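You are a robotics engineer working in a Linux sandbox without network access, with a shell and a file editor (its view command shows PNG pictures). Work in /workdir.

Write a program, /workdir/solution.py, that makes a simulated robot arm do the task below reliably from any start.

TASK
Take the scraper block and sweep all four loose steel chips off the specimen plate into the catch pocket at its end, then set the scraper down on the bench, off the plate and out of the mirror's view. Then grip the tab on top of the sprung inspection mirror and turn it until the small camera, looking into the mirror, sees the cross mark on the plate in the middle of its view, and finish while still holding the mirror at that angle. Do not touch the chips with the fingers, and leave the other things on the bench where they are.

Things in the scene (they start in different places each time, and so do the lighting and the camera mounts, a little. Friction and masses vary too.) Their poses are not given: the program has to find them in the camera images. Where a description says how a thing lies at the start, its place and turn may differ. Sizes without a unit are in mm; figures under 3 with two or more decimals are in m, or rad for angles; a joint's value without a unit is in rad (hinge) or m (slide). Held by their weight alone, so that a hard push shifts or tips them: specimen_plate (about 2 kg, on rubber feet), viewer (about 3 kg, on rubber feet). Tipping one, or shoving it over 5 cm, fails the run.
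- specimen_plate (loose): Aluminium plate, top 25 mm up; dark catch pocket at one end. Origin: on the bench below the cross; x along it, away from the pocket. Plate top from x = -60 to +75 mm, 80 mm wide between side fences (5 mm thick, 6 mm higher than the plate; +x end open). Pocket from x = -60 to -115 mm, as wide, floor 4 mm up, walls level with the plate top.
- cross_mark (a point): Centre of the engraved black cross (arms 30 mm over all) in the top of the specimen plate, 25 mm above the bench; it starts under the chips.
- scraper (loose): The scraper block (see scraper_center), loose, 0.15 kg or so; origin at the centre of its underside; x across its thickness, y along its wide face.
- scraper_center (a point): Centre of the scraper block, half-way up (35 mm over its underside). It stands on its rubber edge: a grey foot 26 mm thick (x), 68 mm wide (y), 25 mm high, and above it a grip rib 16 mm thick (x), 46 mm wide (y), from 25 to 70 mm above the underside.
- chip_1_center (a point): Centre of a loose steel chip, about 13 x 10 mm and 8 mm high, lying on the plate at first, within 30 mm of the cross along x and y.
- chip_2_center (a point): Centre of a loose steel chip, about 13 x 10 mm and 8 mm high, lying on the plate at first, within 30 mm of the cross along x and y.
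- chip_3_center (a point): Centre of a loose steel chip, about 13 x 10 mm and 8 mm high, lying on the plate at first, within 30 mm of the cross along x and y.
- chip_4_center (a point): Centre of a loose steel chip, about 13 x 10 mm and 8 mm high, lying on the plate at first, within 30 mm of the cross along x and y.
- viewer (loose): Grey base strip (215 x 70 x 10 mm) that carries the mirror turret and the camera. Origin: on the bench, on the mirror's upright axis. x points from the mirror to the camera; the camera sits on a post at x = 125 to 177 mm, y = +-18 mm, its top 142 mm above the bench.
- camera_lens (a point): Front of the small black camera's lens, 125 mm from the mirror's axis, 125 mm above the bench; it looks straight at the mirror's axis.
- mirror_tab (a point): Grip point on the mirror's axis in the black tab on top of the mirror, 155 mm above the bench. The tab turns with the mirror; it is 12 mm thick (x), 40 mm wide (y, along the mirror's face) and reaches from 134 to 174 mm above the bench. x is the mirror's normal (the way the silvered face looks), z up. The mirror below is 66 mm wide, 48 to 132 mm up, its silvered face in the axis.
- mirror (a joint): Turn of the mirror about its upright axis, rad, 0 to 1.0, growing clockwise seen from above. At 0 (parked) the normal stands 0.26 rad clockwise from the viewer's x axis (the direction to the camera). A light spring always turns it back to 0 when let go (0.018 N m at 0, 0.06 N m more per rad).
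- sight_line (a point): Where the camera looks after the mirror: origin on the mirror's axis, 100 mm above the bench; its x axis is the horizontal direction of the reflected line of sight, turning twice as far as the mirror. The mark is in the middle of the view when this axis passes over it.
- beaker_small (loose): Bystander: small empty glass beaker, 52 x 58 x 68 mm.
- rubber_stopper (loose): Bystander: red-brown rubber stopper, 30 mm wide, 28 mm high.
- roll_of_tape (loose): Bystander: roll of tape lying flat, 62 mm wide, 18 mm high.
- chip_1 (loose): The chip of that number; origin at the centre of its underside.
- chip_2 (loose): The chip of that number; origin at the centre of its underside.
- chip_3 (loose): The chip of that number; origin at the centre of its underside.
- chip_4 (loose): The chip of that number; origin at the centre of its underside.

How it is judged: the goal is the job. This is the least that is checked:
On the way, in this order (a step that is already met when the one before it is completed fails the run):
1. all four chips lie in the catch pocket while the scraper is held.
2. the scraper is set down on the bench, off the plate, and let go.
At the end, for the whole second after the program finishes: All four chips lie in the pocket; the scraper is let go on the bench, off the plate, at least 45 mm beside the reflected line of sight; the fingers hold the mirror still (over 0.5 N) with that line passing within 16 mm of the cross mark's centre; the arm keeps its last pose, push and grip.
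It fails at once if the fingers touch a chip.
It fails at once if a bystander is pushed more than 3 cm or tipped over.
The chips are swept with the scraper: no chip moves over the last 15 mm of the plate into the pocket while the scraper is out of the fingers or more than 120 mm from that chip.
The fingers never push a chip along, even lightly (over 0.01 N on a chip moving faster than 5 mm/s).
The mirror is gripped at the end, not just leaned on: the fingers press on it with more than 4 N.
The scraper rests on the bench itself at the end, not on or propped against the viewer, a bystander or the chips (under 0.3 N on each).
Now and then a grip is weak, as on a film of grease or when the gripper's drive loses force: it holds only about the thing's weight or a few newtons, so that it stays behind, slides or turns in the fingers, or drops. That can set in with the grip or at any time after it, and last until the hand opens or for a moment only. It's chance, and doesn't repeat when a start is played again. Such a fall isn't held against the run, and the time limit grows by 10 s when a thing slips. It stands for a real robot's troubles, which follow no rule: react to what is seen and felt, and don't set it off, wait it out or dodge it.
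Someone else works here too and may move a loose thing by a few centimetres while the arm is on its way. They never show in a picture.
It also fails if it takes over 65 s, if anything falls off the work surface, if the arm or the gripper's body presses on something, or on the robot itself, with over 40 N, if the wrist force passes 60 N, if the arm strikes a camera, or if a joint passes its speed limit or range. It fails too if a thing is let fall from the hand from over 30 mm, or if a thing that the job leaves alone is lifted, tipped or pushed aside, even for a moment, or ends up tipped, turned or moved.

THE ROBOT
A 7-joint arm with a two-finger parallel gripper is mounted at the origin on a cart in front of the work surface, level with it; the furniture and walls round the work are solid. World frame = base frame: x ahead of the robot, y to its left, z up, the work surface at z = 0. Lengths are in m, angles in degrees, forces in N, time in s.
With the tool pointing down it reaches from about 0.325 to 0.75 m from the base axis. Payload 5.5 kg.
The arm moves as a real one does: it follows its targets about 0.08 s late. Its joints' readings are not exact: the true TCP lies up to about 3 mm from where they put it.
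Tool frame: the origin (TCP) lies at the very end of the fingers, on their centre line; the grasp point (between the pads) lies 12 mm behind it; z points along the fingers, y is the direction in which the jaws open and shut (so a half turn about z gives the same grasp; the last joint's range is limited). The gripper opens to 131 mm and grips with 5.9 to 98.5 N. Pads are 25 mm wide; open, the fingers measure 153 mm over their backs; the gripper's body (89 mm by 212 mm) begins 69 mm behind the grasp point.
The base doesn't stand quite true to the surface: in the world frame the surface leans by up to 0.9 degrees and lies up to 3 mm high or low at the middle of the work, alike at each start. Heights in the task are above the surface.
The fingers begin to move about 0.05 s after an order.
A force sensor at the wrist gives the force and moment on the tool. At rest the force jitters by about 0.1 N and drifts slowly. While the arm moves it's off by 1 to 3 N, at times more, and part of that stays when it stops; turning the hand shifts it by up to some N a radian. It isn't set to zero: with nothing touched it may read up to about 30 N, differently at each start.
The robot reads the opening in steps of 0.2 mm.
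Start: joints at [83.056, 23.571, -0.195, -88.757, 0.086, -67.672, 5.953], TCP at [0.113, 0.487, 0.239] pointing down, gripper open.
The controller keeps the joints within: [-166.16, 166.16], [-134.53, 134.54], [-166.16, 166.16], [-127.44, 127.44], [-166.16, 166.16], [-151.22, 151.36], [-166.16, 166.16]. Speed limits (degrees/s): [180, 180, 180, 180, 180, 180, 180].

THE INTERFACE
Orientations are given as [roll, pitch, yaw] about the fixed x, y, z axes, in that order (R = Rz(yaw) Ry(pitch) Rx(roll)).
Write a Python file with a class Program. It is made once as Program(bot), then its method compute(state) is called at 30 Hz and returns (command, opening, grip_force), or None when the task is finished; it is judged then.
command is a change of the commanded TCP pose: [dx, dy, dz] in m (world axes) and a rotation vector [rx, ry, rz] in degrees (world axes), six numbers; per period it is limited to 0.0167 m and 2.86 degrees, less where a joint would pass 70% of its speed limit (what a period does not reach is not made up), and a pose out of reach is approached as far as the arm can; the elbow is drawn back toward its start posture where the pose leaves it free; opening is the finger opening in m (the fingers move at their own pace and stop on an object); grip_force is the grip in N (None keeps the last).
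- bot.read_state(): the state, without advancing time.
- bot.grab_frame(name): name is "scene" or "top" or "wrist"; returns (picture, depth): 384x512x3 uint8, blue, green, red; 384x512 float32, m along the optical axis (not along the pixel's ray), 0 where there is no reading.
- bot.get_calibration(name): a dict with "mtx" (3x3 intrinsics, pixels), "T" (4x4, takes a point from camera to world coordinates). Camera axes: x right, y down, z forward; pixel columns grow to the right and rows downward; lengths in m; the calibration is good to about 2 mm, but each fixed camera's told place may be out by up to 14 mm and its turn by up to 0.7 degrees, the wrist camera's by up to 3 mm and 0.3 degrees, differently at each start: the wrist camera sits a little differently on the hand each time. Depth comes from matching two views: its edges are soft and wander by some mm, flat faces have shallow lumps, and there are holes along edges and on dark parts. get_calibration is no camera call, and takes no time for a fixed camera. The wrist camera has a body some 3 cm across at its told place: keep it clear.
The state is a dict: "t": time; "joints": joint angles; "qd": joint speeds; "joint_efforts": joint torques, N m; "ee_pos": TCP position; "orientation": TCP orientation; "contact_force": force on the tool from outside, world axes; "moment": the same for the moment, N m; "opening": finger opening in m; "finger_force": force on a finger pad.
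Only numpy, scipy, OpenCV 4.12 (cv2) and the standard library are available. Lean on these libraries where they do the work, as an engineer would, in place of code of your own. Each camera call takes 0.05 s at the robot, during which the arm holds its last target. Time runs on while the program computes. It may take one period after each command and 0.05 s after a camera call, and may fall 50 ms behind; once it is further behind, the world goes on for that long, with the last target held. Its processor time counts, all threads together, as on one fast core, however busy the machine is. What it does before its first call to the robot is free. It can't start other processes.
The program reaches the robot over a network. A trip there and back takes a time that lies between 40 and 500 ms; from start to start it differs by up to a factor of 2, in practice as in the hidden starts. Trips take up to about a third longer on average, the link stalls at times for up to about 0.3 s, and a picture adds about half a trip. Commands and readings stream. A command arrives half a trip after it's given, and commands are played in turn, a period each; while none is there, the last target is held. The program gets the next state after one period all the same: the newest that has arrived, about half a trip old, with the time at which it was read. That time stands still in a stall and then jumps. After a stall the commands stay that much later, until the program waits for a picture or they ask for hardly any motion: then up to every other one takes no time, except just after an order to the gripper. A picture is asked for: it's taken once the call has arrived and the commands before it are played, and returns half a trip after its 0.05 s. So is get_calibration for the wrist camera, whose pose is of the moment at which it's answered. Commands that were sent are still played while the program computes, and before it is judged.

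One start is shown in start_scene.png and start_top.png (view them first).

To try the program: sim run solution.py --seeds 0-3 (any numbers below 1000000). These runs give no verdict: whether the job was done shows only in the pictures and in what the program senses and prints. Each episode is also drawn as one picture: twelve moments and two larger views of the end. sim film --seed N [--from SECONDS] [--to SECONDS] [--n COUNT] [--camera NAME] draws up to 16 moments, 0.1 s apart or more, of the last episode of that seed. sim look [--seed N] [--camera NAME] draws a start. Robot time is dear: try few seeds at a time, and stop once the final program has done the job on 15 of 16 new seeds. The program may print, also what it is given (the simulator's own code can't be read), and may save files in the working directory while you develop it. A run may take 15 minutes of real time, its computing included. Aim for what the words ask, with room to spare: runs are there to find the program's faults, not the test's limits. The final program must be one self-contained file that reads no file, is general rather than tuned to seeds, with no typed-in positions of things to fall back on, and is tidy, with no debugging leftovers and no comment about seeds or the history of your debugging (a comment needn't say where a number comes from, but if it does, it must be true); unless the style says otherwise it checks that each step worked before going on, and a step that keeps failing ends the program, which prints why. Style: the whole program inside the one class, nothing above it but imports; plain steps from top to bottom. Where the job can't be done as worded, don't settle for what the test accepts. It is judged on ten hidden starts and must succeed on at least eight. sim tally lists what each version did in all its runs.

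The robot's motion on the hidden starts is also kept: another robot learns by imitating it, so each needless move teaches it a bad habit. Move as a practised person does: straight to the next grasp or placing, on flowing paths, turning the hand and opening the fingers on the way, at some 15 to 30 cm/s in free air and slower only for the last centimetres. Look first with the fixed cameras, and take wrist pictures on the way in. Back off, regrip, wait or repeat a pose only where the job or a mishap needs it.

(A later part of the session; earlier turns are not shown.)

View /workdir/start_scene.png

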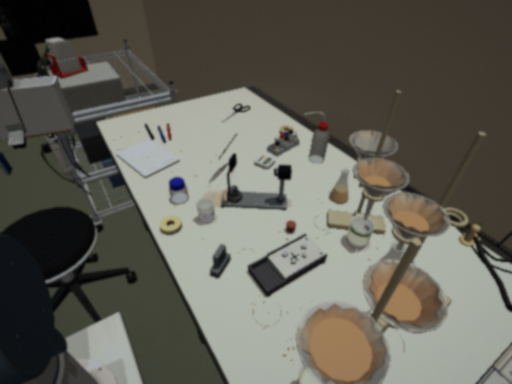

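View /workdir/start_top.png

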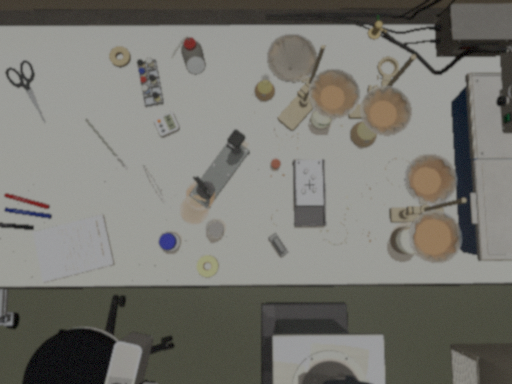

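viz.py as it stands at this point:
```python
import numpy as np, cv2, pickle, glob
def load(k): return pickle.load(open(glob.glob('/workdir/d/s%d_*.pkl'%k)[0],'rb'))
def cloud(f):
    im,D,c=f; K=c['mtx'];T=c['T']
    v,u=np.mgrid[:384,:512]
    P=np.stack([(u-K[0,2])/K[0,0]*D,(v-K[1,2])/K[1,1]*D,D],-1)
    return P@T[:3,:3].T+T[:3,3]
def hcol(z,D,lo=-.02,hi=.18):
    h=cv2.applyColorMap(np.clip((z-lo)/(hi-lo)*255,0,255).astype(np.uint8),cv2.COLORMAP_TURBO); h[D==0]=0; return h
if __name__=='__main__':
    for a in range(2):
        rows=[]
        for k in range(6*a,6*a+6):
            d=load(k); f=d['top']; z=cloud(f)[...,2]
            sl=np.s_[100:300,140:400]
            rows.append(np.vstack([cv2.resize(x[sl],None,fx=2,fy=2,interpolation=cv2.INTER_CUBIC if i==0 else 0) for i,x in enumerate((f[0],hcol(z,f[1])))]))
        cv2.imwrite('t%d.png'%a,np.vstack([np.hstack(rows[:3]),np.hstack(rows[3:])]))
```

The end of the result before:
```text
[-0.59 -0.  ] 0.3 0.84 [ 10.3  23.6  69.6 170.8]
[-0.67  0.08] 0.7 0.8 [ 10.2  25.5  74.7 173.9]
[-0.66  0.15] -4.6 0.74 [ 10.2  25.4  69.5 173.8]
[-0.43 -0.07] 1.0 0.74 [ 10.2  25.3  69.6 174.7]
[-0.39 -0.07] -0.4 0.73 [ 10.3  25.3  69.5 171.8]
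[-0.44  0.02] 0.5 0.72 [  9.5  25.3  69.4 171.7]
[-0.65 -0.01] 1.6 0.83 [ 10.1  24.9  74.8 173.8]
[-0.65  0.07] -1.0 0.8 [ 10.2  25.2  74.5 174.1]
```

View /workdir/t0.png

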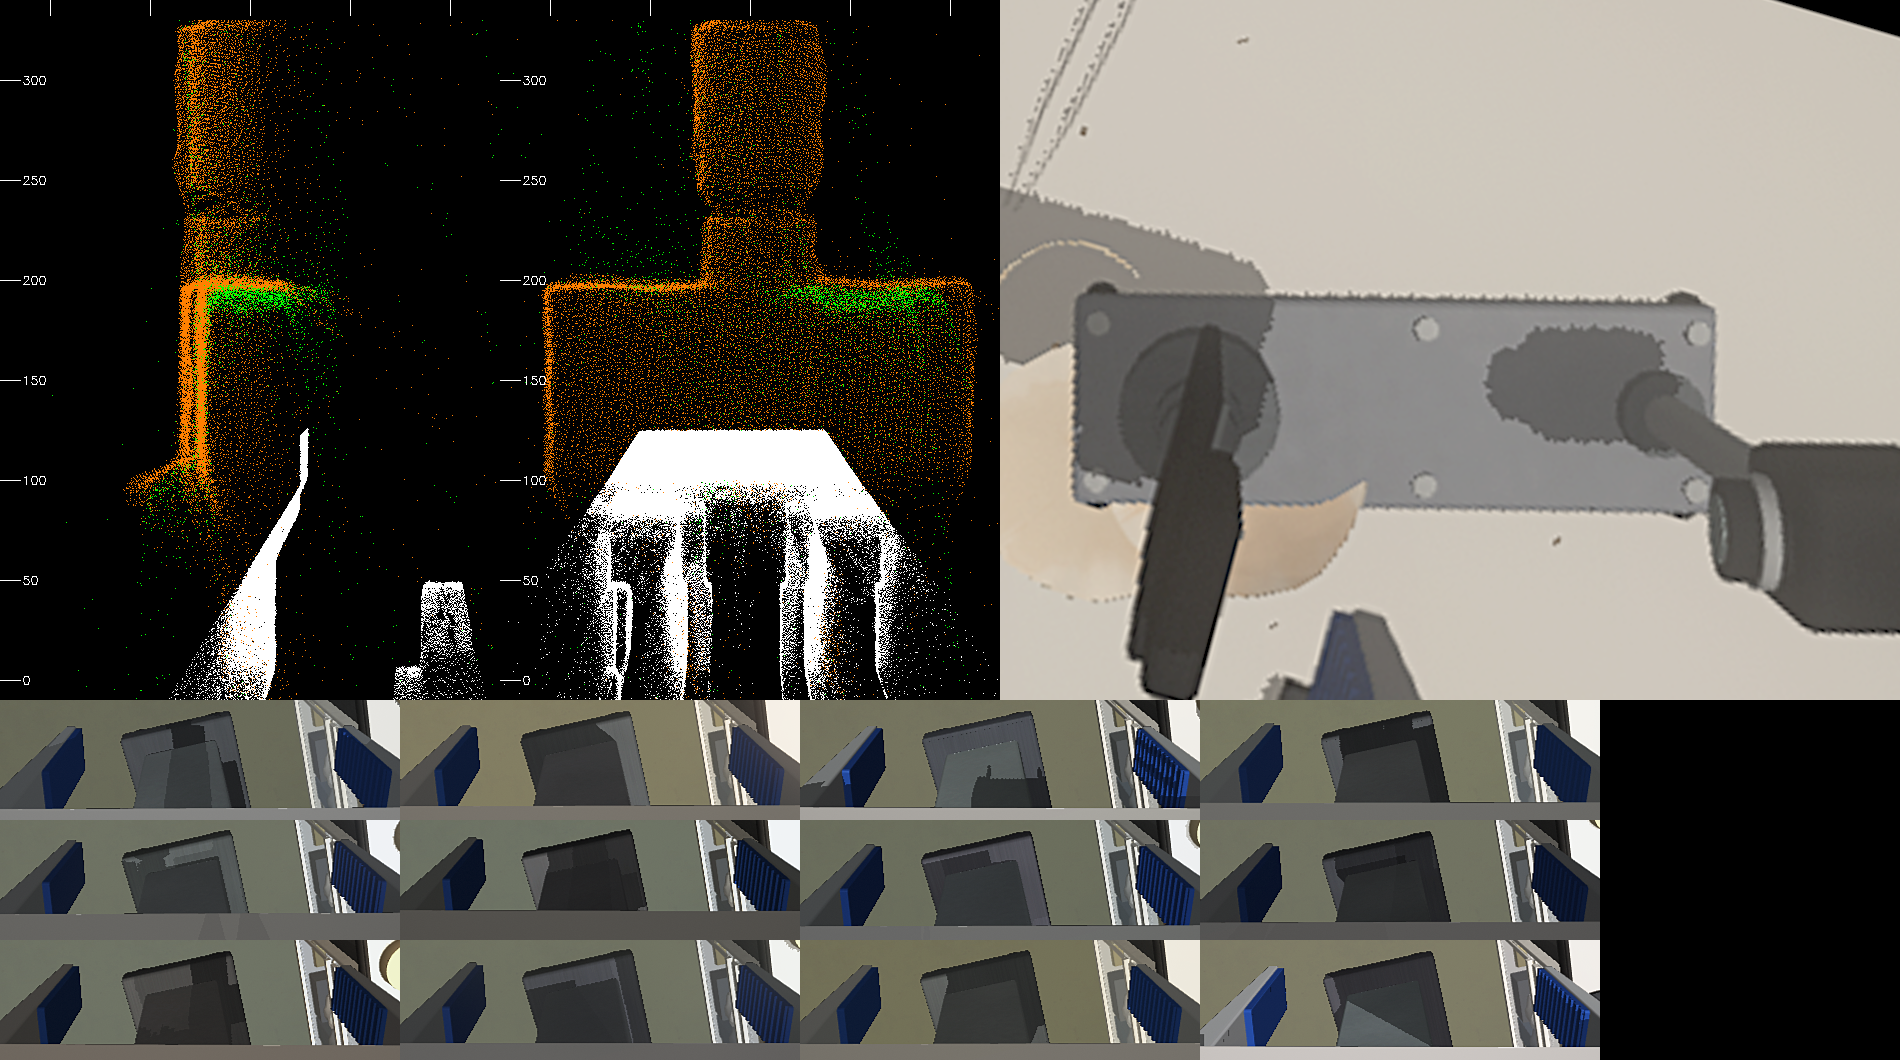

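```bash
cd /workdir; cat > solution.py <<'E'
import itertools
from collections import deque
from types import SimpleNamespace

import cv2
import numpy as np
from scipy import ndimage
from scipy.spatial.transform import Rotation


class Program:
    """Sweeps the chips into the pocket, sets the scraper down and aims the mirror at the cross.

    Frames are 4x4 matrices. A hand pose is [x, y, z, roll, pitch, yaw], in m and degrees.
    """

    # Shapes, as boxes (x0, x1, y0, y1, z0, z1) in mm in each thing's own frame.
    SCRAPER = [(-13, 13, -34, 34, 0, 25), (-8, 8, -23, 23, 25, 70)]
    PLATE = [(-60, 75, -40, 40, 0, 25), (-115, -60, -40, 40, 0, 4),
             (-60, 75, 40, 45, 0, 31), (-60, 75, -45, -40, 0, 31),
             (-120, -60, 40, 45, 0, 25), (-120, -60, -45, -40, 0, 25), (-120, -115, -40, 40, 0, 25)]
    CROSS = [(-15, 15, -1.2, 1.2, 25, 25), (-1.2, 1.2, -15, 15, 25, 25)]
    VIEWER = [(-40, 175, -35, 35, 0, 10), (135, 177, -18, 18, 108, 142)]
    MIRROR = [(-6, 6, -20, 20, 134, 174), (-6, 0, -35, 35, 48, 134)]
    HAND = [(-29, 29, -106, 106, -198, -81), (-60, -29, -25, 25, -120, -81),
            (64, 95, -25, 5, -196, -165), (-33, 33, -33, 33, -330, -198)]

    START_TCP = (0.113, 0.487, 0.239)
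    REACH = (0.33, 0.75)
    RATE = 30
    FAST, NEAR, STROKE, SLOW = 0.27, 0.12, 0.09, 0.04  # m/s
    TURN_SPEED = 72                                    # degrees/s
    CELL = 0.005                                       # of the obstacle map
    MARGINS = (0.005, 0.010, 0.015, 0.020, 0.025)      # grades of clearance
    TRIES = 4

    PLATE_TOP, PLATE_LIP = 0.025, -0.060
    GRIP_HEIGHT = 0.033      # fingertips over the scraper's underside
    SWEEP_GAP = 0.0015       # scraper's underside over the plate
    CARRY_HEIGHT = 0.050     # scraper's underside over the bench
    TAB_GRIP_HEIGHT = 0.144  # fingertips over the bench
    PARKED = -np.degrees(0.26)

    class Failure(Exception):
        """The job can't go on."""

    class Slip(Exception):
        """A grip didn't take or didn't hold."""

    def __init__(self, bot):
        self.bot = bot
        parked = self.frame(yaw=self.PARKED)
        self.shapes = {"scraper": self.shape(self.SCRAPER), "plate": self.shape(self.PLATE),
                       "viewer": self.shape(self.VIEWER, self.MIRROR, parked)}
        self.outlines = {"scraper": self.outline(self.SCRAPER + [(-13, 13, -34, 34, 0, 0)]),
                         "plate": self.outline(self.PLATE + self.CROSS),
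                         "viewer": self.outline(self.VIEWER[:1]), "tab": self.outline(self.MIRROR[:1])}
        self.hand_points = self.surface(self.HAND, 12)
        self.scraper_points = self.surface(self.SCRAPER, 10)
        self.viewer_points = np.vstack([self.surface(self.VIEWER, 5), self.apply(parked, self.surface(self.MIRROR, 5))])
        self.opening, self.force = 0.06, 30.0
        self.hold = None  # the tool's frame in the scraper's, while that is held
        self.steps = self.job()

    def compute(self, state):
        self.state = state
        try:
            return next(self.steps), self.opening, self.force
        except StopIteration:
            print("Done: chips in the pocket, scraper on the bench, mirror held on the cross.")
        except self.Failure as reason:
            print("Stopped:", reason)
        return None

    # ---------------------------------------------------------------- the job

    def job(self):
        self.survey()
        swept = False
        for _ in range(self.TRIES):
            try:
                yield from self.take_scraper()
                if not swept:
                    yield from self.sweep()
                    swept = True
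                yield from self.set_scraper_down()
                break
            except self.Slip as slip:
                print("Scraper:", slip)
                yield from self.let_go_after_slip()
        else:
            raise self.Failure("the scraper keeps slipping")
        for _ in range(self.TRIES):
            try:
                yield from self.take_tab()
                yield from self.aim_mirror()
                break
            except self.Slip as slip:
                print("Mirror:", slip)
                yield from self.let_mirror_back()
        else:
            raise self.Failure("the mirror keeps slipping")

    def survey(self):
        """Finds the things and the obstacles from above, and checks the wrist camera's mount."""
        self.pose = np.r_[self.START_TCP, 180.0, 0.0, self.state["orientation"][2]]
        self.command, self.trim = self.pose.copy(), np.zeros(6)
        self.recent, self.trim_time = deque([self.pose] * 2, maxlen=14), self.state["t"]
        for _ in range(self.TRIES):
            view = self.look("top")
            self.things = {name: self.locate(view, name) for name in self.shapes}
            missing = [name for name, found in self.things.items() if found is None]
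            if not missing:
                break
        else:
            raise self.Failure("can't find the " + " and the ".join(missing))
        self.from_top, self.top_errors = dict(self.things), {}
        self.bench = view.bench
        self.start_map(view)
        self.calibrate_wrist()

    def take_scraper(self):
        """Flies over the scraper, looks, comes down on its rib and grips."""
        self.opening = 0.06
        for _ in range(self.TRIES):
            hold = self.choose_hold()
            yield from self.travel(self.pose_of(self.things["scraper"] @ self.frame(z=0.075) @ hold))
            yield from self.find("scraper")
            hold = self.choose_hold()
            grasp = self.pose_of(self.things["scraper"] @ hold)
            above = self.pose_of(self.things["scraper"] @ self.frame(z=0.055) @ hold)
            if np.linalg.norm(grasp[:2] - self.pose[:2]) < 0.045 and abs(grasp[5] - self.pose[5]) < 45:
                break
        else:
            raise self.Failure("can't get over the scraper")
        yield from self.follow(self.path((above, self.NEAR), (self.raised(grasp, 0.012), self.NEAR), (grasp, self.SLOW)))
        yield from self.grip(0.016, 30.0)
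        self.hold = np.linalg.inv(self.things["scraper"]) @ self.tool()
        self.hold[0, 3] = 0.0  # the jaws centre the rib
        self.hold[:3, :3] = hold[:3, :3]

    def sweep(self):
        """Pushes the chips over the lip in one stroke from the open end; repeats if any is left."""
        lift = 0.045
        for _ in range(self.TRIES):
            yield from self.travel(self.on_plate(0.058, self.CARRY_HEIGHT, self.choose_tilt(0.058)), rise=lift)
            view = yield from self.find("plate")
            self.check_scraper(view)
            chips = self.chips_on_plate(view)
            start = max([0.054] + [x + 0.026 for x, _ in chips])
            end = self.PLATE_LIP + 0.007
            tilt, level = self.choose_tilt(start), self.PLATE_TOP + self.SWEEP_GAP
            yield from self.follow(self.path((self.on_plate(start, 0.043, tilt), self.NEAR),
                                             (self.on_plate(start, level, tilt), self.SLOW),
                                             (self.on_plate(start, level, tilt), 0.15),
                                             (self.on_plate(end + 0.025, level), self.STROKE),
                                             (self.on_plate(end, level), self.SLOW * 1.5),
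                                             (self.on_plate(end, level), 0.1),
                                             (self.on_plate(end, 0.045), self.NEAR)))
            view = yield from self.find("plate")
            self.check_scraper(view)
            if not self.chips_on_plate(view):
                return
            print("Chips are left on the plate: sweeping again.")
            lift = 0.0
        raise self.Failure("chips stay on the plate")

    def set_scraper_down(self):
        """Stands the scraper on a free spot on the way to the mirror and lets go."""
        spot = self.free_spot()
        place = self.pose_of(spot @ self.frame(z=-0.0005) @ self.hold)
        yield from self.travel(place, sink=self.CARRY_HEIGHT)
        self.hold, self.opening = None, 0.045
        yield from self.wait_until(lambda: self.state["opening"] > 0.024, "the fingers don't open")
        self.things["scraper"] = spot

    def let_go_after_slip(self):
        raise self.Failure("slip")
        yield

    def take_tab(self):
        """Flies over the mirror, looks, comes down on the tab and grips."""
        self.opening = 0.045
        yield from self.travel(self.on_tab(self.PARKED, 0.21), rise=0.045)
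        view = yield from self.find("viewer")
        self.centre_on_tab(view)
        normal = self.PARKED - 1.5  # a little off the mirror's stop
        yield from self.follow(self.path((self.on_tab(normal, 0.188), self.NEAR), (self.on_tab(normal, 0.155), self.NEAR),
                                         (self.on_tab(normal), self.SLOW)))
        yield from self.grip(0.012, 15.0)
        self.follow_plate_from_top()

    def aim_mirror(self):
        """Turns the tab until the reflected line of sight passes over the cross."""
        for _ in range(self.TRIES):
            normal = self.bearing(self.things["plate"]) / 2
            if not self.PARKED - np.degrees(1.0) < normal < self.PARKED:
                raise self.Failure("the cross is out of the mirror's range")
            turn = abs(self.on_tab(normal)[5] - self.pose[5])
            yield from self.follow(self.path((self.on_tab(normal), max(turn / 30, 0.1)), timed=True))
            yield from self.wait(6)
            if abs(self.sight_miss()) < 0.004:
                return
        raise self.Failure("the line of sight doesn't settle on the cross")

    def let_mirror_back(self):
        raise self.Failure("slip")
        yield

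    # --------------------------------------------------------------- planning

    def on_plate(self, x, height, tilt=0.0, hold=None):
        """Hand pose with the scraper across the plate, its top tilted toward the pocket."""
        edge = self.frame(x - 0.013, z=height, pitch=-tilt) @ self.frame(0.013)
        return self.pose_of(self.things["plate"] @ edge @ (self.hold if hold is None else hold))

    def on_tab(self, normal, height=TAB_GRIP_HEIGHT):
        """Hand pose on the mirror's axis, for a mirror normal given in the viewer's frame."""
        return self.pose_of(self.things["viewer"] @ self.frame(z=height, roll=180, yaw=normal + 90))

    def bearing(self, thing):
        """Direction from the mirror's axis to a thing, in the viewer's frame."""
        x, y = (np.linalg.inv(self.things["viewer"]) @ thing)[:2, 3]
        return np.degrees(np.arctan2(y, x))

    def sight_miss(self):
        """How far the line of sight passes beside the cross, with the tab flat between the pads."""
        viewer = np.linalg.inv(self.things["viewer"])
        normal = (viewer @ self.tool())[:2, 1]
        sight = 2 * np.arctan2(normal[1], normal[0])
        x, y = (viewer @ self.things["plate"])[:2, 3]
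        return y * np.cos(sight) - x * np.sin(sight)

    def choose_hold(self):
        """Picks the grasp on the rib: upright, unless the hand must lean to clear something."""
        scraper = self.things["scraper"]
        if abs(self.wrap(self.yaw(scraper) + 10)) > 90:  # the half turn that suits the last joint
            scraper = self.things["scraper"] = scraper @ self.frame(yaw=180)
        options = []
        for lean in (0, 8, 16, -8):
            hold = self.frame(z=self.GRIP_HEIGHT, roll=180, pitch=lean, yaw=90)
            poses = [self.pose_of(scraper @ hold), self.on_plate(-0.053, 0.045, hold=hold), self.on_plate(0, 0.027, hold=hold)]
            room = [self.clearance([pose], self.hand_points) for pose in poses]
            options.append((min(min(room), 0.015), min(room[0], 0.015), -abs(lean), lean, hold))
        return max(options, key=lambda option: option[:4])[-1]

    def choose_tilt(self, x):
        """The least tilt of the scraper that keeps the hand clear at the start of the stroke."""
        def room(tilt):
            return min(self.clearance([self.on_plate(x, self.CARRY_HEIGHT, tilt)], self.hand_points), 0.015)
        return max((0, 5, 10, 15), key=room)

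    def free_spot(self):
        """The clear place for the scraper, well beside the line of sight, that costs the least detour."""
        mirror, cross = self.things["viewer"][:2, 3], self.things["plate"][:2, 3]
        beside = np.array([[0, -1], [1, 0]]) @ (cross - mirror) / np.linalg.norm(cross - mirror)
        grid = self.pose[:2] + np.mgrid[-0.24:0.24:0.012, -0.24:0.24:0.012].reshape(2, -1).T
        reach = np.linalg.norm(grid, axis=1)
        grid = grid[(abs((grid - mirror) @ beside) > 0.10) & (reach > self.REACH[0] + 0.03) & (reach < self.REACH[1] - 0.05)]
        grid = grid[self.free_bench[self.cells(grid)] > 0.052]
        detour = np.linalg.norm(grid - self.pose[:2], axis=1) + 0.7 * np.linalg.norm(grid - mirror, axis=1)
        yaw = self.yaw(self.matrix(self.pose) @ np.linalg.inv(self.hold))
        for x, y in grid[np.argsort(detour)]:
            spot = self.bench @ self.frame(x, y, yaw=yaw)
            if self.clearance([self.pose_of(spot @ self.hold)], self.hand_points) >= self.MARGINS[-1]:
                return spot
        raise self.Failure("there is no free place for the scraper")

    def travel(self, goal, rise=0.0, sink=0.0):
        """Goes to a pose by the shortest clear arc, leaving and arriving upright by `rise` and `sink`."""
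        points = np.vstack([self.hand_points, self.finger_points()])
        if self.hold is not None:
            points = np.vstack([points, self.apply(np.linalg.inv(self.hold), self.scraper_points)])
        first, last = self.raised(self.pose, rise), self.raised(goal, sink)
        span = last - first
        side = np.r_[-span[1], span[0], 0, 0, 0, 0] / max(np.hypot(*span[:2]), 1e-6)
        wanted = min(0.02, self.clearance([first, last], points))
        arcs = itertools.product((0, 0.025, 0.05, 0.09, 0.14), (0, 0.04, -0.04, 0.08, -0.08), (0.3, 0.1), (0, -0.25, 0.25))
        best = (-1.0, None)
        for up, aside, shoulder, early in sorted(arcs, key=lambda a: a[0] + abs(a[1]) - 0.05 * a[2] + 0.1 * abs(a[3])):
            vias = [first + span * share + side * aside for share in (shoulder, 1 - shoulder)]
            for via in vias:
                via[2] += up
                via[5] = np.clip(via[5] + early * span[5], *sorted((first[5], last[5])))
                via[:2] *= max(1.0, self.REACH[0] / np.hypot(*via[:2]))
            corners = [first] + vias + [last]
            way = np.vstack([np.linspace(a, b, 8, endpoint=False) for a, b in zip(corners, corners[1:])])
            room = self.clearance(way, points, enough=best[0])
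            if room > best[0]:
                best = (room, corners)
            if room >= wanted:
                break
        if best[0] < min(wanted, self.MARGINS[0]):
            raise self.Failure("there is no clear way for the hand")
        legs = [(first, 1.5 * self.NEAR)] + [(corner, self.FAST) for corner in best[1][1:]]
        if sink:
            legs += [(self.raised(goal, 0.010), self.NEAR), (goal, self.SLOW)]
        yield from self.follow(self.path(*legs))

    def finger_points(self):
        half = 500 * max(self.opening, 0.016)
        return self.surface([(-13, 13, half, half + 11, -80, 0), (-13, 13, -half - 11, -half, -80, 0)], 13)

    def clearance(self, poses, points, enough=-1.0):
        """The largest margin that points fixed to the hand keep from the obstacle map along the poses."""
        poses = np.asarray(poses)
        turns = Rotation.from_euler("xyz", poses[:, 3:], degrees=True).as_matrix()
        world = (points @ turns.transpose(0, 2, 1) + poses[:, None, :3]).reshape(-1, 3)
        cells, room = self.cells(world), 0.0
        for margin, roof in zip(self.MARGINS, self.roofs):
            if margin > enough and (world[:, 2] < roof[cells]).any():
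                break
            room = margin
        return room

    def cells(self, points):
        return tuple(np.clip((points[:, :2] + (0.0, 0.85)) / self.CELL, 0, (199, 339)).astype(int).T)

    def start_map(self, view):
        """Obstacles and the bench's extent as the top camera sees them."""
        points = view.points[view.solid]
        points = points[(points[:, 0] > 0) & (points[:, 0] < 1) & (abs(points[:, 1]) < 0.85)]
        level = np.zeros((200, 340), np.uint8)
        level[self.cells(points[abs(points[:, 2]) < 0.012])] = 1
        level = cv2.morphologyEx(level, cv2.MORPH_CLOSE, np.ones((3, 3), np.uint8))
        _, labels, stats, _ = cv2.connectedComponentsWithStats(level)
        top = (labels == 1 + np.argmax(stats[1:, cv2.CC_STAT_AREA])).astype(np.uint8)
        self.on_bench = cv2.fillConvexPoly(np.zeros_like(top), cv2.convexHull(cv2.findNonZero(top)), 1) > 0
        points = self.unknown_obstacles(points[(points[:, 2] > 0.012) & self.on_bench[self.cells(points)]], 0.016)
        points[:, 2] += np.where(points[:, 2] < 0.07, 0.5 * points[:, 2], 0)  # thin things look lower from afar
        self.obstacles = points
        self.draw_map()

    def update_map(self, view):
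        """Drops the obstacles that the wrist camera sees through and adds those that it sees."""
        pixels, depths = self.project(view, self.apply(view.bench, self.obstacles))
        gone = self.sample(np.where(view.solid, view.depth, 0), pixels) > depths + 0.012
        points = view.points[::2, ::2][view.solid[::2, ::2]]
        points = self.unknown_obstacles(points[(points[:, 2] > 0.006) & self.on_bench[self.cells(points)]], 0.008)
        self.obstacles = np.vstack([self.obstacles[~gone], points])
        self.draw_map()

    def unknown_obstacles(self, points, rim):
        """Leaves out the points that belong to the plate, the viewer or the scraper."""
        for name, boxes in (("plate", self.PLATE), ("viewer", self.VIEWER), ("scraper", self.SCRAPER)):
            local = self.apply(np.linalg.inv(np.linalg.inv(self.bench) @ self.things[name]), points)
            low, high = np.min(boxes, axis=0)[::2] / 1000 - rim, np.max(boxes, axis=0)[1::2] / 1000 + rim
            points = points[~((local > low) & (local < high + (0, 0, 0.03))).all(axis=1)]
        return points

    def draw_map(self):
        """Turns the obstacles into the lowest safe height at each cell, once for each margin."""
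        known = [self.apply(self.things["plate"], self.surface(self.PLATE, 4)), self.apply(self.things["viewer"], self.viewer_points)]
        points = np.vstack([self.apply(self.bench, self.obstacles)] + known)
        heights = np.full(self.on_bench.shape, -1.0, np.float32)
        np.maximum.at(heights, self.cells(points), points[:, 2].astype(np.float32))
        self.free_bench = cv2.distanceTransform((self.on_bench & (heights < -0.5)).astype(np.uint8), cv2.DIST_L2, 5) * self.CELL
        discs = [cv2.getStructuringElement(cv2.MORPH_ELLIPSE, (2 * round(m / self.CELL) + 1,) * 2) for m in self.MARGINS]
        self.roofs = [cv2.dilate(heights, disc) + 0.6 * m for m, disc in zip(self.MARGINS, discs)]

    # ----------------------------------------------------------------- moving

    def path(self, *legs, timed=False):
        """Poses, one a period, through legs of (pose, speed), with the corners and speed changes rounded.

        A leg that stays in place gives its duration instead of a speed; so do all legs if `timed`.
        """
        poses, times = [self.pose], [0.0]
        for pose, speed in legs:
            step = pose - poses[-1]
            if timed or (not step.any() and len(poses) > 1):
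                duration = speed
            else:
                duration = max(np.linalg.norm(step[:3]) / speed, np.linalg.norm(step[3:]) / self.TURN_SPEED)
            poses.append(pose)
            times.append(times[-1] + duration + 1e-6)
        ticks = np.arange(-4, times[-1] * self.RATE + 5) / self.RATE
        corners = np.column_stack([np.interp(ticks, times, column) for column in np.transpose(poses)])
        window = np.hanning(13)[1:-1]
        smooth = ndimage.convolve1d(corners, window / window.sum(), axis=0, mode="nearest")
        return np.vstack([smooth, poses[-1]])

    def follow(self, path):
        """Plays a path, trimming away the joints' friction lag and watching the grip."""
        for pose in path:
            self.update_trim()
            self.pose = pose
            self.recent.append(pose)
            target = pose + self.trim
            turn = Rotation.from_matrix(self.matrix(target)[:3, :3] @ self.matrix(self.command)[:3, :3].T)
            step = np.r_[target[:3] - self.command[:3], turn.as_rotvec(degrees=True)]
            self.command = target
            yield step
            if self.hold is not None and self.state["opening"] < 0.012:
                raise self.Slip("it left the fingers")

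    def update_trim(self):
        """Integrates the hand's distance from the path it has lately been given."""
        recent = np.array(self.recent)
        if self.state["t"] == self.trim_time or np.linalg.norm(recent[-1, :3] - recent[-2, :3]) * self.RATE > 1.1 * self.NEAR:
            return
        self.trim_time = self.state["t"]
        weights = np.array([1, 1, 1, 0.003, 0.003, 0.003])
        here = self.pose_of(self.tool())
        starts, steps = (recent[:-1] - here) * weights, np.diff(recent, axis=0) * weights
        shares = np.clip(-(starts * steps).sum(1) / ((steps ** 2).sum(1) + 1e-12), 0, 1)
        errors = starts + shares[:, None] * steps
        error = errors[np.argmin((errors ** 2).sum(1))]
        self.trim = np.clip(self.trim * weights + 0.1 * np.clip(error, -0.003, 0.003), -0.005, 0.005) / weights

    def wait(self, periods):
        yield from self.follow([self.pose] * periods)

    def wait_until(self, condition, complaint):
        for _ in range(2 * self.RATE):
            if condition():
                return
            yield from self.wait(1)
        raise self.Failure(complaint)

    def grip(self, thickness, force):
        """Closes the fingers and checks that they sit flat on something of that thickness."""
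        self.opening, self.force = 0.0, force
        for _ in range(int(1.2 * self.RATE)):
            yield from self.wait(1)
            if abs(self.state["opening"] - thickness) < 0.0015 and self.state["finger_force"] > 0.6 * force:
                return
        raise self.Slip("the grip didn't take")

    # ----------------------------------------------------------------- seeing

    def look(self, camera):
        """Takes a picture and turns its depth into points over the bench."""
        picture, depth = self.bot.grab_frame(camera)
        self.state = self.bot.read_state()
        if camera == "wrist":
            matrix, place = self.wrist_matrix, self.tool() @ self.mount
        else:
            calibration = self.bot.get_calibration(camera)
            matrix, place = calibration["mtx"], calibration["T"]
        view = self.view_of(picture, depth, matrix, place)
        rows, columns = np.indices(depth.shape, np.float32)
        cloud = np.dstack([(columns - matrix[0, 2]) / matrix[0, 0] * depth, (rows - matrix[1, 2]) / matrix[1, 1] * depth, depth])
        view.cloud = cloud = cloud.astype(np.float32)
        if camera == "wrist":
            x, y, z = cv2.split(cv2.transform(cloud, self.mount[:3]))
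            hand = (z < 0.004) & (abs(x) < 0.032) & (abs(y) < 0.11)
            if self.hold is not None:
                hand |= (z < 0.045) & (abs(x) < 0.048) & (abs(y) < 0.018)
            view.hidden = cv2.dilate((hand & (depth > 0)).astype(np.uint8), np.ones((9, 9), np.uint8)) > 0
        kernel = np.ones((3, 3), np.uint8)
        jump = cv2.dilate(depth, kernel) - cv2.erode(np.where(depth > 0, depth, np.float32(9)), kernel)
        view.seen = (depth > 0) & ~view.hidden
        view.solid = view.seen & (jump < 0.03 * depth)
        view.bench = self.fit_bench(self.apply(place, cloud[::5, ::5][view.solid[::5, ::5]]))
        view.points = cv2.transform(cloud, (np.linalg.inv(view.bench) @ place)[:3])
        return view

    def view_of(self, picture, depth, matrix, place):
        shade = cv2.GaussianBlur(np.log(picture.astype(np.float32) + 20), (0, 0), 0.7)
        return SimpleNamespace(shade=shade, depth=depth, matrix=matrix, place=place, hidden=np.zeros(depth.shape, bool))

    def fit_bench(self, points):
        """The frame of the bench's surface, from the points near the base's level."""
        points = points[(abs(points[:, 2]) < 0.04) & (np.hypot(points[:, 0], points[:, 1]) < 0.95)]
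        if len(points) < 100:
            raise self.Failure("can't see the bench")
        terms = np.c_[points[:, :2], np.ones(len(points))]
        plane, band = np.array([0, 0, np.percentile(points[:, 2], 35)]), 0.012
        for _ in range(6):
            errors = abs(terms @ plane - points[:, 2])
            plane = np.linalg.lstsq(terms[errors < band], points[errors < band, 2], rcond=None)[0]
            band = min(band, 4 * np.median(errors[errors < band]))
        return self.frame(z=plane[2], roll=np.degrees(plane[1]), pitch=-np.degrees(plane[0]))

    def calibrate_wrist(self):
        """Corrects the wrist camera's told place on the hand by where it sees the fingertips."""
        picture, depth = self.bot.grab_frame("wrist")
        calibration = self.bot.get_calibration("wrist")
        self.state = self.bot.read_state()
        self.wrist_matrix, mount = calibration["mtx"], np.linalg.inv(self.tool()) @ calibration["T"]
        lines = []
        for side in (-1, 1):
            y = side * 500 * self.state["opening"]
            lines += [((11, y, 0), (-11, y, 0)), ((-12.5, y, -2), (-12.5, y, -22)), ((12.5, y + side, 0), (12.5, y + 6 * side, 0))]
        view = self.view_of(picture, depth, self.wrist_matrix, mount)
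        moves = [self.frame(x=0.004), self.frame(y=0.004), self.frame(z=0.004)]
        shift, _ = self.fit_edges(view, np.eye(4), self.line_points(lines, 0.5), moves)
        self.mount = np.linalg.inv(shift) @ mount

    def find(self, name):
        """Locates a thing with the wrist camera, near where it was last seen."""
        for _ in range(self.TRIES):
            yield from self.wait(3)
            view = self.look("wrist")
            found = self.locate(view, name, self.things[name])
            if found is not None:
                self.things[name], self.bench = found, view.bench
                self.top_errors.setdefault(name, found[:2, 3] - self.from_top[name][:2, 3])
                self.update_map(view)
                return view
        raise self.Failure("can't find the %s from close by" % name)

    def locate(self, view, name, near=None):
        """A thing's frame: matched to the heights first, then fitted to the picture's edges."""
        shape, wrist = self.shapes[name], view.hidden.any()
        cell = 0.002 if wrist else 0.004
        points = view.points[view.seen]
        if near is None:
            centre, radius, yaws = np.zeros(2), self.REACH[1], np.arange(0, 360, 8)
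        else:
            centre, radius, yaws = near[:2, 3], 0.075, self.yaw(near) + np.arange(-40, 41, 5)
        corner, size = centre - radius - 0.21, int((2 * radius + 0.42) / cell)
        index = ((points[:, :2] - corner) / cell).astype(int)
        inside = ((index > 0) & (index < size)).all(axis=1) & (points[:, 2] > -0.02)
        heights = np.full(size * size, np.nan, np.float32)
        np.fmax.at(heights, index[inside] @ (size, 1), points[inside, 2])

        def best_of(places, turns, every):
            model, best = shape.points[::every], (np.inf,)
            base = ((places - corner) / cell).astype(int) @ (size, 1)
            for yaw in turns:
                offsets = np.rint(self.apply(self.frame(yaw=yaw), model - shape.anchor)[:, :2] / cell).astype(int) @ (size, 1)
                errors = abs(heights.take(base[:, None] + offsets, mode="clip") - model[:, 2]) / (0.009 + 0.25 * model[:, 2])
                costs = np.nan_to_num(np.minimum(errors, 1), nan=0.5) @ shape.weights[::every] / shape.weights[::every].sum()
                best = min(best, (costs.min(), *places[costs.argmin()], yaw))
            return best

        reach = np.linalg.norm(points[:, :2] - centre, axis=1)
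        likely = (abs(points[:, 2] - shape.anchor[2]) < 0.005 + 0.25 * shape.anchor[2]) & (reach < radius + shape.anchor[0])
        keys = np.unique(np.rint(points[likely, :2] / 0.008).astype(int) @ (1, 1j))
        if not len(keys):
            return None
        _, x, y, yaw = best_of(0.008 * np.c_[keys.real, keys.imag], yaws, 3)
        around = (x, y) + cell * np.mgrid[-4:5, -4:5].reshape(2, -1).T
        view.cost, x, y, yaw = best_of(around, yaw + np.arange(-8, 8.1, 1), 1)
        thing = view.bench @ self.frame(x, y, yaw=yaw) @ self.frame(*-shape.anchor[:2])
        span = 0.005 if wrist else 0.009
        moves = [self.frame(x=span), self.frame(y=span), self.frame(yaw=8 if name == "scraper" else 3.5)]
        thing, view.fit = self.fit_edges(view, thing, self.outlines[name], moves)
        return thing if view.cost < 0.5 else None

    def fit_edges(self, view, thing, outline, moves):
        """Shifts a frame by at most the given moves, so that its outline lies on the picture's edges.

        Returns the frame and how well the outline is borne out, from 0 to 1.
        """
        points, along = outline
        pixels, depths = self.project(view, self.apply(thing, points))
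        depth = self.sample(view.depth, pixels)
        shown = (self.sample(~view.hidden, pixels) > 0) & ((depth == 0) | (depth > depths - 0.012 - 0.02 * depths))
        points, along, pixels = points[shown], along[shown], pixels[shown]
        if len(points) < 12:
            return thing, 0.0
        tangents = self.project(view, self.apply(thing, points + 0.001 * along))[0] - pixels
        normals = tangents[:, ::-1] * (1, -1) / np.linalg.norm(tangents, axis=1, keepdims=True)
        slopes = np.array([((self.project(view, self.apply(thing @ move, points))[0] - pixels) * normals).sum(1) for move in moves])
        offsets = np.arange(-100, 101) / 4
        probes = (pixels[:, None] + offsets[:, None] * normals[:, None]).astype(np.float32)
        profiles = cv2.remap(view.shade, probes, None, cv2.INTER_CUBIC, borderMode=cv2.BORDER_REPLICATE)
        contrast = np.sqrt((np.gradient(profiles, 0.25, axis=1) ** 2).mean(axis=2))
        strength = contrast / (contrast + 0.12)
        amounts = np.zeros(len(moves))
        for reach in (1.0, 0.2, 0.04):
            trials = amounts + reach * np.array(list(itertools.product(np.linspace(-1, 1, 11), repeat=len(moves))))
            columns = np.clip(np.rint(4 * trials @ slopes).astype(int) + 100, 0, 200)
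            scores = strength[np.arange(len(points)), columns].mean(axis=1)
            amounts = trials[scores.argmax()]
        for amount, move in zip(amounts, moves):
            thing = thing @ self.frame(*amount * np.r_[move[:3, 3], Rotation.from_matrix(move[:3, :3]).as_euler("xyz", degrees=True)])
        return thing, scores.max()

    def centre_on_tab(self, view):
        """Takes the place of the mirror's axis from the tab itself, which is nearer than the base."""
        parked = self.frame(yaw=self.PARKED)
        tab, fit = self.fit_edges(view, self.things["viewer"] @ parked, self.outlines["tab"], [self.frame(x=0.002), self.frame(y=0.002)])
        self.things["viewer"] = tab @ np.linalg.inv(parked)

    def follow_plate_from_top(self):
        """Takes over the plate's new place if the top camera shows that it has been moved."""
        found = self.locate(self.look("top"), "plate", self.from_top["plate"])
        if found is not None and np.linalg.norm(found[:2, 3] - self.from_top["plate"][:2, 3]) > 0.006:
            found[:2, 3] += np.median(list(self.top_errors.values()), axis=0)
            if np.linalg.norm(found[:2, 3] - self.things["plate"][:2, 3]) > 0.012:
                print("The plate has been moved.")
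                self.things["plate"] = found

    def check_scraper(self, view):
        """Checks by the top of its rib that the scraper still sits in the fingers as it was taken."""
        x, y, z = cv2.split(cv2.transform(view.cloud, (self.hold @ self.mount)[:3]))
        rib = (abs(x) < 0.004) & (y > -0.008) & (y < 0.017) & (z > 0.03) & (z < 0.08) & (view.depth > 0)
        if rib.sum() < 30:
            raise self.Slip("it isn't where it was in the fingers")
        slope, height = np.polyfit(y[rib], z[rib], 1)
        self.rib = (rib.sum(), np.degrees(slope), height)
        if abs(height - 0.070) > 0.004 or abs(slope) > 0.1:
            raise self.Slip("it has slid in the fingers")

    def chips_on_plate(self, view):
        """The places (x, y) on the plate of the bumps as high as a chip."""
        x, y, z = cv2.split(cv2.transform(view.cloud, (np.linalg.inv(self.things["plate"]) @ view.place)[:3]))
        bumps = view.seen & (x > self.PLATE_LIP) & (x < 0.075) & (abs(y) < 0.0365) & (z > 0.0305) & (z < 0.037)
        bumps = cv2.morphologyEx(cv2.medianBlur(bumps.astype(np.uint8), 3), cv2.MORPH_OPEN, np.ones((5, 5), np.uint8))
        labels, count = ndimage.label(bumps)
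        return [(x[labels == k].mean(), y[labels == k].mean()) for k in range(1, count + 1) if (labels == k).sum() > 50]

    def project(self, view, points):
        local = self.apply(np.linalg.inv(view.place), points)
        depths = np.maximum(local[:, 2], 1e-3)
        return local[:, :2] / depths[:, None] * np.diag(view.matrix)[:2] + view.matrix[:2, 2], depths

    @staticmethod
    def sample(image, pixels):
        """The image's values at the pixels; 0 outside it."""
        return ndimage.map_coordinates(image, pixels.T[::-1], order=0, output=float)

    # --------------------------------------------------------------- geometry

    def shape(self, boxes, turned_boxes=(), turn=np.eye(4)):
        """A thing's heights seen from above, with a ring of bench round it; each level weighs the same."""
        x, y = np.mgrid[-150:210, -75:75] + 0.5
        u, v, _ = self.apply(np.linalg.inv(turn), np.dstack([x, y, 0 * x])).transpose(2, 0, 1)
        heights = np.zeros(x.shape)
        for a, b, group in ((x, y, boxes), (u, v, turned_boxes)):
            for x0, x1, y0, y1, _, top in group:
                heights = np.maximum(heights, top * ((a > x0) & (a < x1) & (b > y0) & (b < y1)))
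        outside = ndimage.distance_transform_edt(heights == 0)
        random = np.random.default_rng(0)
        points, weights = [], []
        for level in np.unique(heights):
            region = np.argwhere(heights == level if level else (outside > 3) & (outside < 14))
            count = int(np.clip(len(region) / 40, 9, 90))
            rows, columns = region[random.choice(len(region), count, replace=False)].T
            points.append(np.c_[x[rows, columns], y[rows, columns], np.full(count, level)] / 1000)
            weights.append(np.full(count, count ** -0.5))
        x0, x1, y0, y1, _, top = max(boxes, key=lambda box: box[5] ** 2 * (box[1] - box[0]) * (box[3] - box[2]))
        anchor = np.array([x0 + x1, y0 + y1, 2 * top]) / 2000
        return SimpleNamespace(points=np.vstack(points).astype(np.float32), weights=np.concatenate(weights), anchor=anchor)

    def outline(self, boxes):
        """Points along the edges of the boxes' top faces."""
        lines = []
        for x0, x1, y0, y1, _, z in boxes:
            corners = [(x0, y0, z), (x1, y0, z), (x1, y1, z), (x0, y1, z)]
            lines += zip(corners, corners[1:] + corners[:1])
        return self.line_points(lines, 4 if len(boxes) > 3 else 2)

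    @staticmethod
    def line_points(lines, spacing):
        """Points (m) along lines (mm), and the line's direction at each."""
        points, along = [], []
        for a, b in np.array(lines, float):
            length = np.linalg.norm(b - a)
            inner = np.linspace(a, b, int(length / spacing) + 1)[1:-1]
            points += list(inner / 1000)
            along += [(b - a) / length] * len(inner)
        return np.array(points), np.array(along)

    @staticmethod
    def surface(boxes, spacing):
        """Points (m) on the boxes' level faces."""
        def ticks(a, b):
            return np.linspace(a, b, int(np.ceil((b - a) / spacing)) + 1)
        faces = [np.meshgrid(ticks(x0, x1), ticks(y0, y1), (z0, z1)) for x0, x1, y0, y1, z0, z1 in boxes]
        return np.vstack([np.reshape(face, (3, -1)).T for face in faces]) / 1000

    @staticmethod
    def frame(x=0.0, y=0.0, z=0.0, roll=0.0, pitch=0.0, yaw=0.0):
        result = np.eye(4)
        result[:3, :3] = Rotation.from_euler("xyz", (roll, pitch, yaw), degrees=True).as_matrix()
        result[:3, 3] = x, y, z
        return result

    def matrix(self, pose):
        return self.frame(*pose)

    def tool(self):
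        return self.frame(*self.state["ee_pos"], *self.state["orientation"])

    def pose_of(self, frame):
        """A tool frame as a pose, its angles unwrapped so that poses can be blended."""
        roll, pitch, yaw = Rotation.from_matrix(frame[:3, :3]).as_euler("xyz", degrees=True)
        return np.r_[frame[:3, 3], roll % 360, pitch, self.wrap(yaw - 50) + 50]

    @staticmethod
    def apply(frame, points):
        return points @ frame[:3, :3].T + frame[:3, 3]

    @staticmethod
    def raised(pose, height):
        return pose + (0, 0, height, 0, 0, 0)

    @staticmethod
    def yaw(frame):
        return np.degrees(np.arctan2(frame[1, 0], frame[0, 0]))

    @staticmethod
    def wrap(angle):
        return (angle + 180) % 360 - 180
E
cat > off.py <<'E'
from viz import *
import time,sys
from solution import Program
np.set_printoptions(suppress=True,linewidth=200,precision=4)
class Bot:
    def __init__(s,d): s.d=d
    def grab_frame(s,n): return s.d[n][:2]
    def get_calibration(s,n): return s.d[n][2]
    def read_state(s): return s.d.get('state') or s.d['st2']
def draw(p,view,im,name,T,sc=2,col=(0,0,255)):
    px,_=p.project(view,p.apply(T,p.outlines[name][0]))
    for u,v in px: cv2.circle(im,(int((u+.5)*sc),int((v+.5)*sc)),0,col,-1)
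def start(k):
    d=load(k); b=Bot(d); p=Program(b); p.state=d['state']; return p,b,d
if __name__=='__main__':
  out=[]
  for k in range(12):
    p,b,d=start(k); t=time.process_time(); p.survey(); t=time.process_time()-t
    v=p.look('top'); im=cv2.resize(d['top'][0],None,fx=2,fy=2,interpolation=cv2.INTER_CUBIC); s=''
    for n in p.shapes:
        T=p.locate(v,n); draw(p,v,im,n,T); s+=' %s %s %.0f c%.2f f%.2f'%(n[0],T[:2,3].round(3),p.yaw(T),v.cost,v.fit)
    h=p.choose_hold(); p.hold=h
    print(k,'%.2f'%t,s,((p.mount[:3,3]-[.0792,-.0101,-.1807])*1000).round(1),'lean',p.pose_of(h)[4].round(),'tilt',p.choose_tilt(.058),[p.clearance([q],p.hand_points) for q in (p.pose_of(p.things['scraper']@h),p.on_plate(.058,.05,p.choose_tilt(.058)),p.on_plate(-.053,.045))])
    out.append(im[200:600,280:800])
  cv2.imwrite('t0.png',np.vstack([np.hstack(out[i:i+3]) for i in range(0,12,3)]))
E
OMP_NUM_THREADS=1 python3 off.py
```

View /workdir/t0.png

```text
0 0.30  s [0.394 0.312] 19 c0.45 f0.53 p [0.482 0.062] 138 c0.42 f0.13 v [0.546 0.399] -20 c0.45 f0.41 [ 0.7 -1.   0.9] lean 0.0 tilt 0 [0.025, 0.025, 0.025]
1 0.32  s [0.094 0.508] -7 c0.49 f0.16 p [0.521 0.138] -162 c0.45 f0.30 v [0.541 0.404] -34 c0.44 f0.49 [0.3 1.8 0.5] lean 0.0 tilt 0 [0.025, 0.025, 0.025]
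2 0.30  s [0.414 0.335] 140 c0.49 f0.50 p [ 0.494 -0.017] 145 c0.45 f0.18 v [0.514 0.219] -26 c0.44 f0.47 [ 1.3 -0.7 -0.3] lean 0.0 tilt 0 [0.025, 0.025, 0.025]
3 0.29  s [ 0.649 -0.299] -153 c0.49 f0.22 p [ 0.482 -0.039] 172 c0.42 f0.24 v [0.568 0.309] -24 c0.44 f0.44 [-1.1 -0.2  1.6] lean 0.0 tilt 0 [0.0, 0.025, 0.025]
4 0.30  s [0.401 0.28 ] -32 c0.47 f0.46 p [0.548 0.083] 160 c0.41 f0.28 v [0.565 0.269] -22 c0.42 f0.38 [-1.4 -0.3 -2.4] lean 0.0 tilt 0 [0.025, 0.025, 0.02]
5 0.28  s [ 0.645 -0.28 ] 27 c0.48 f0.26 p [0.525 0.025] -77 c0.44 f0.14 v [0.552 0.381] -23 c0.46 f0.44 [-3.  -0.9 -1. ] lean 0.0 tilt 0 [0.0, 0.025, 0.025]
Traceback (most recent call last):
  File "/workdir/off.py", line 18, in <module>
    p,b,d=start(k); t=time.process_time(); p.survey(); t=time.process_time()-t
                                           ~~~~~~~~^^
  File "/workdir/solution.py", line 116, in survey
    raise self.Failure("can't find the " + " and the ".join(missing))
solution.Program.Failure: can't find the scraper
```

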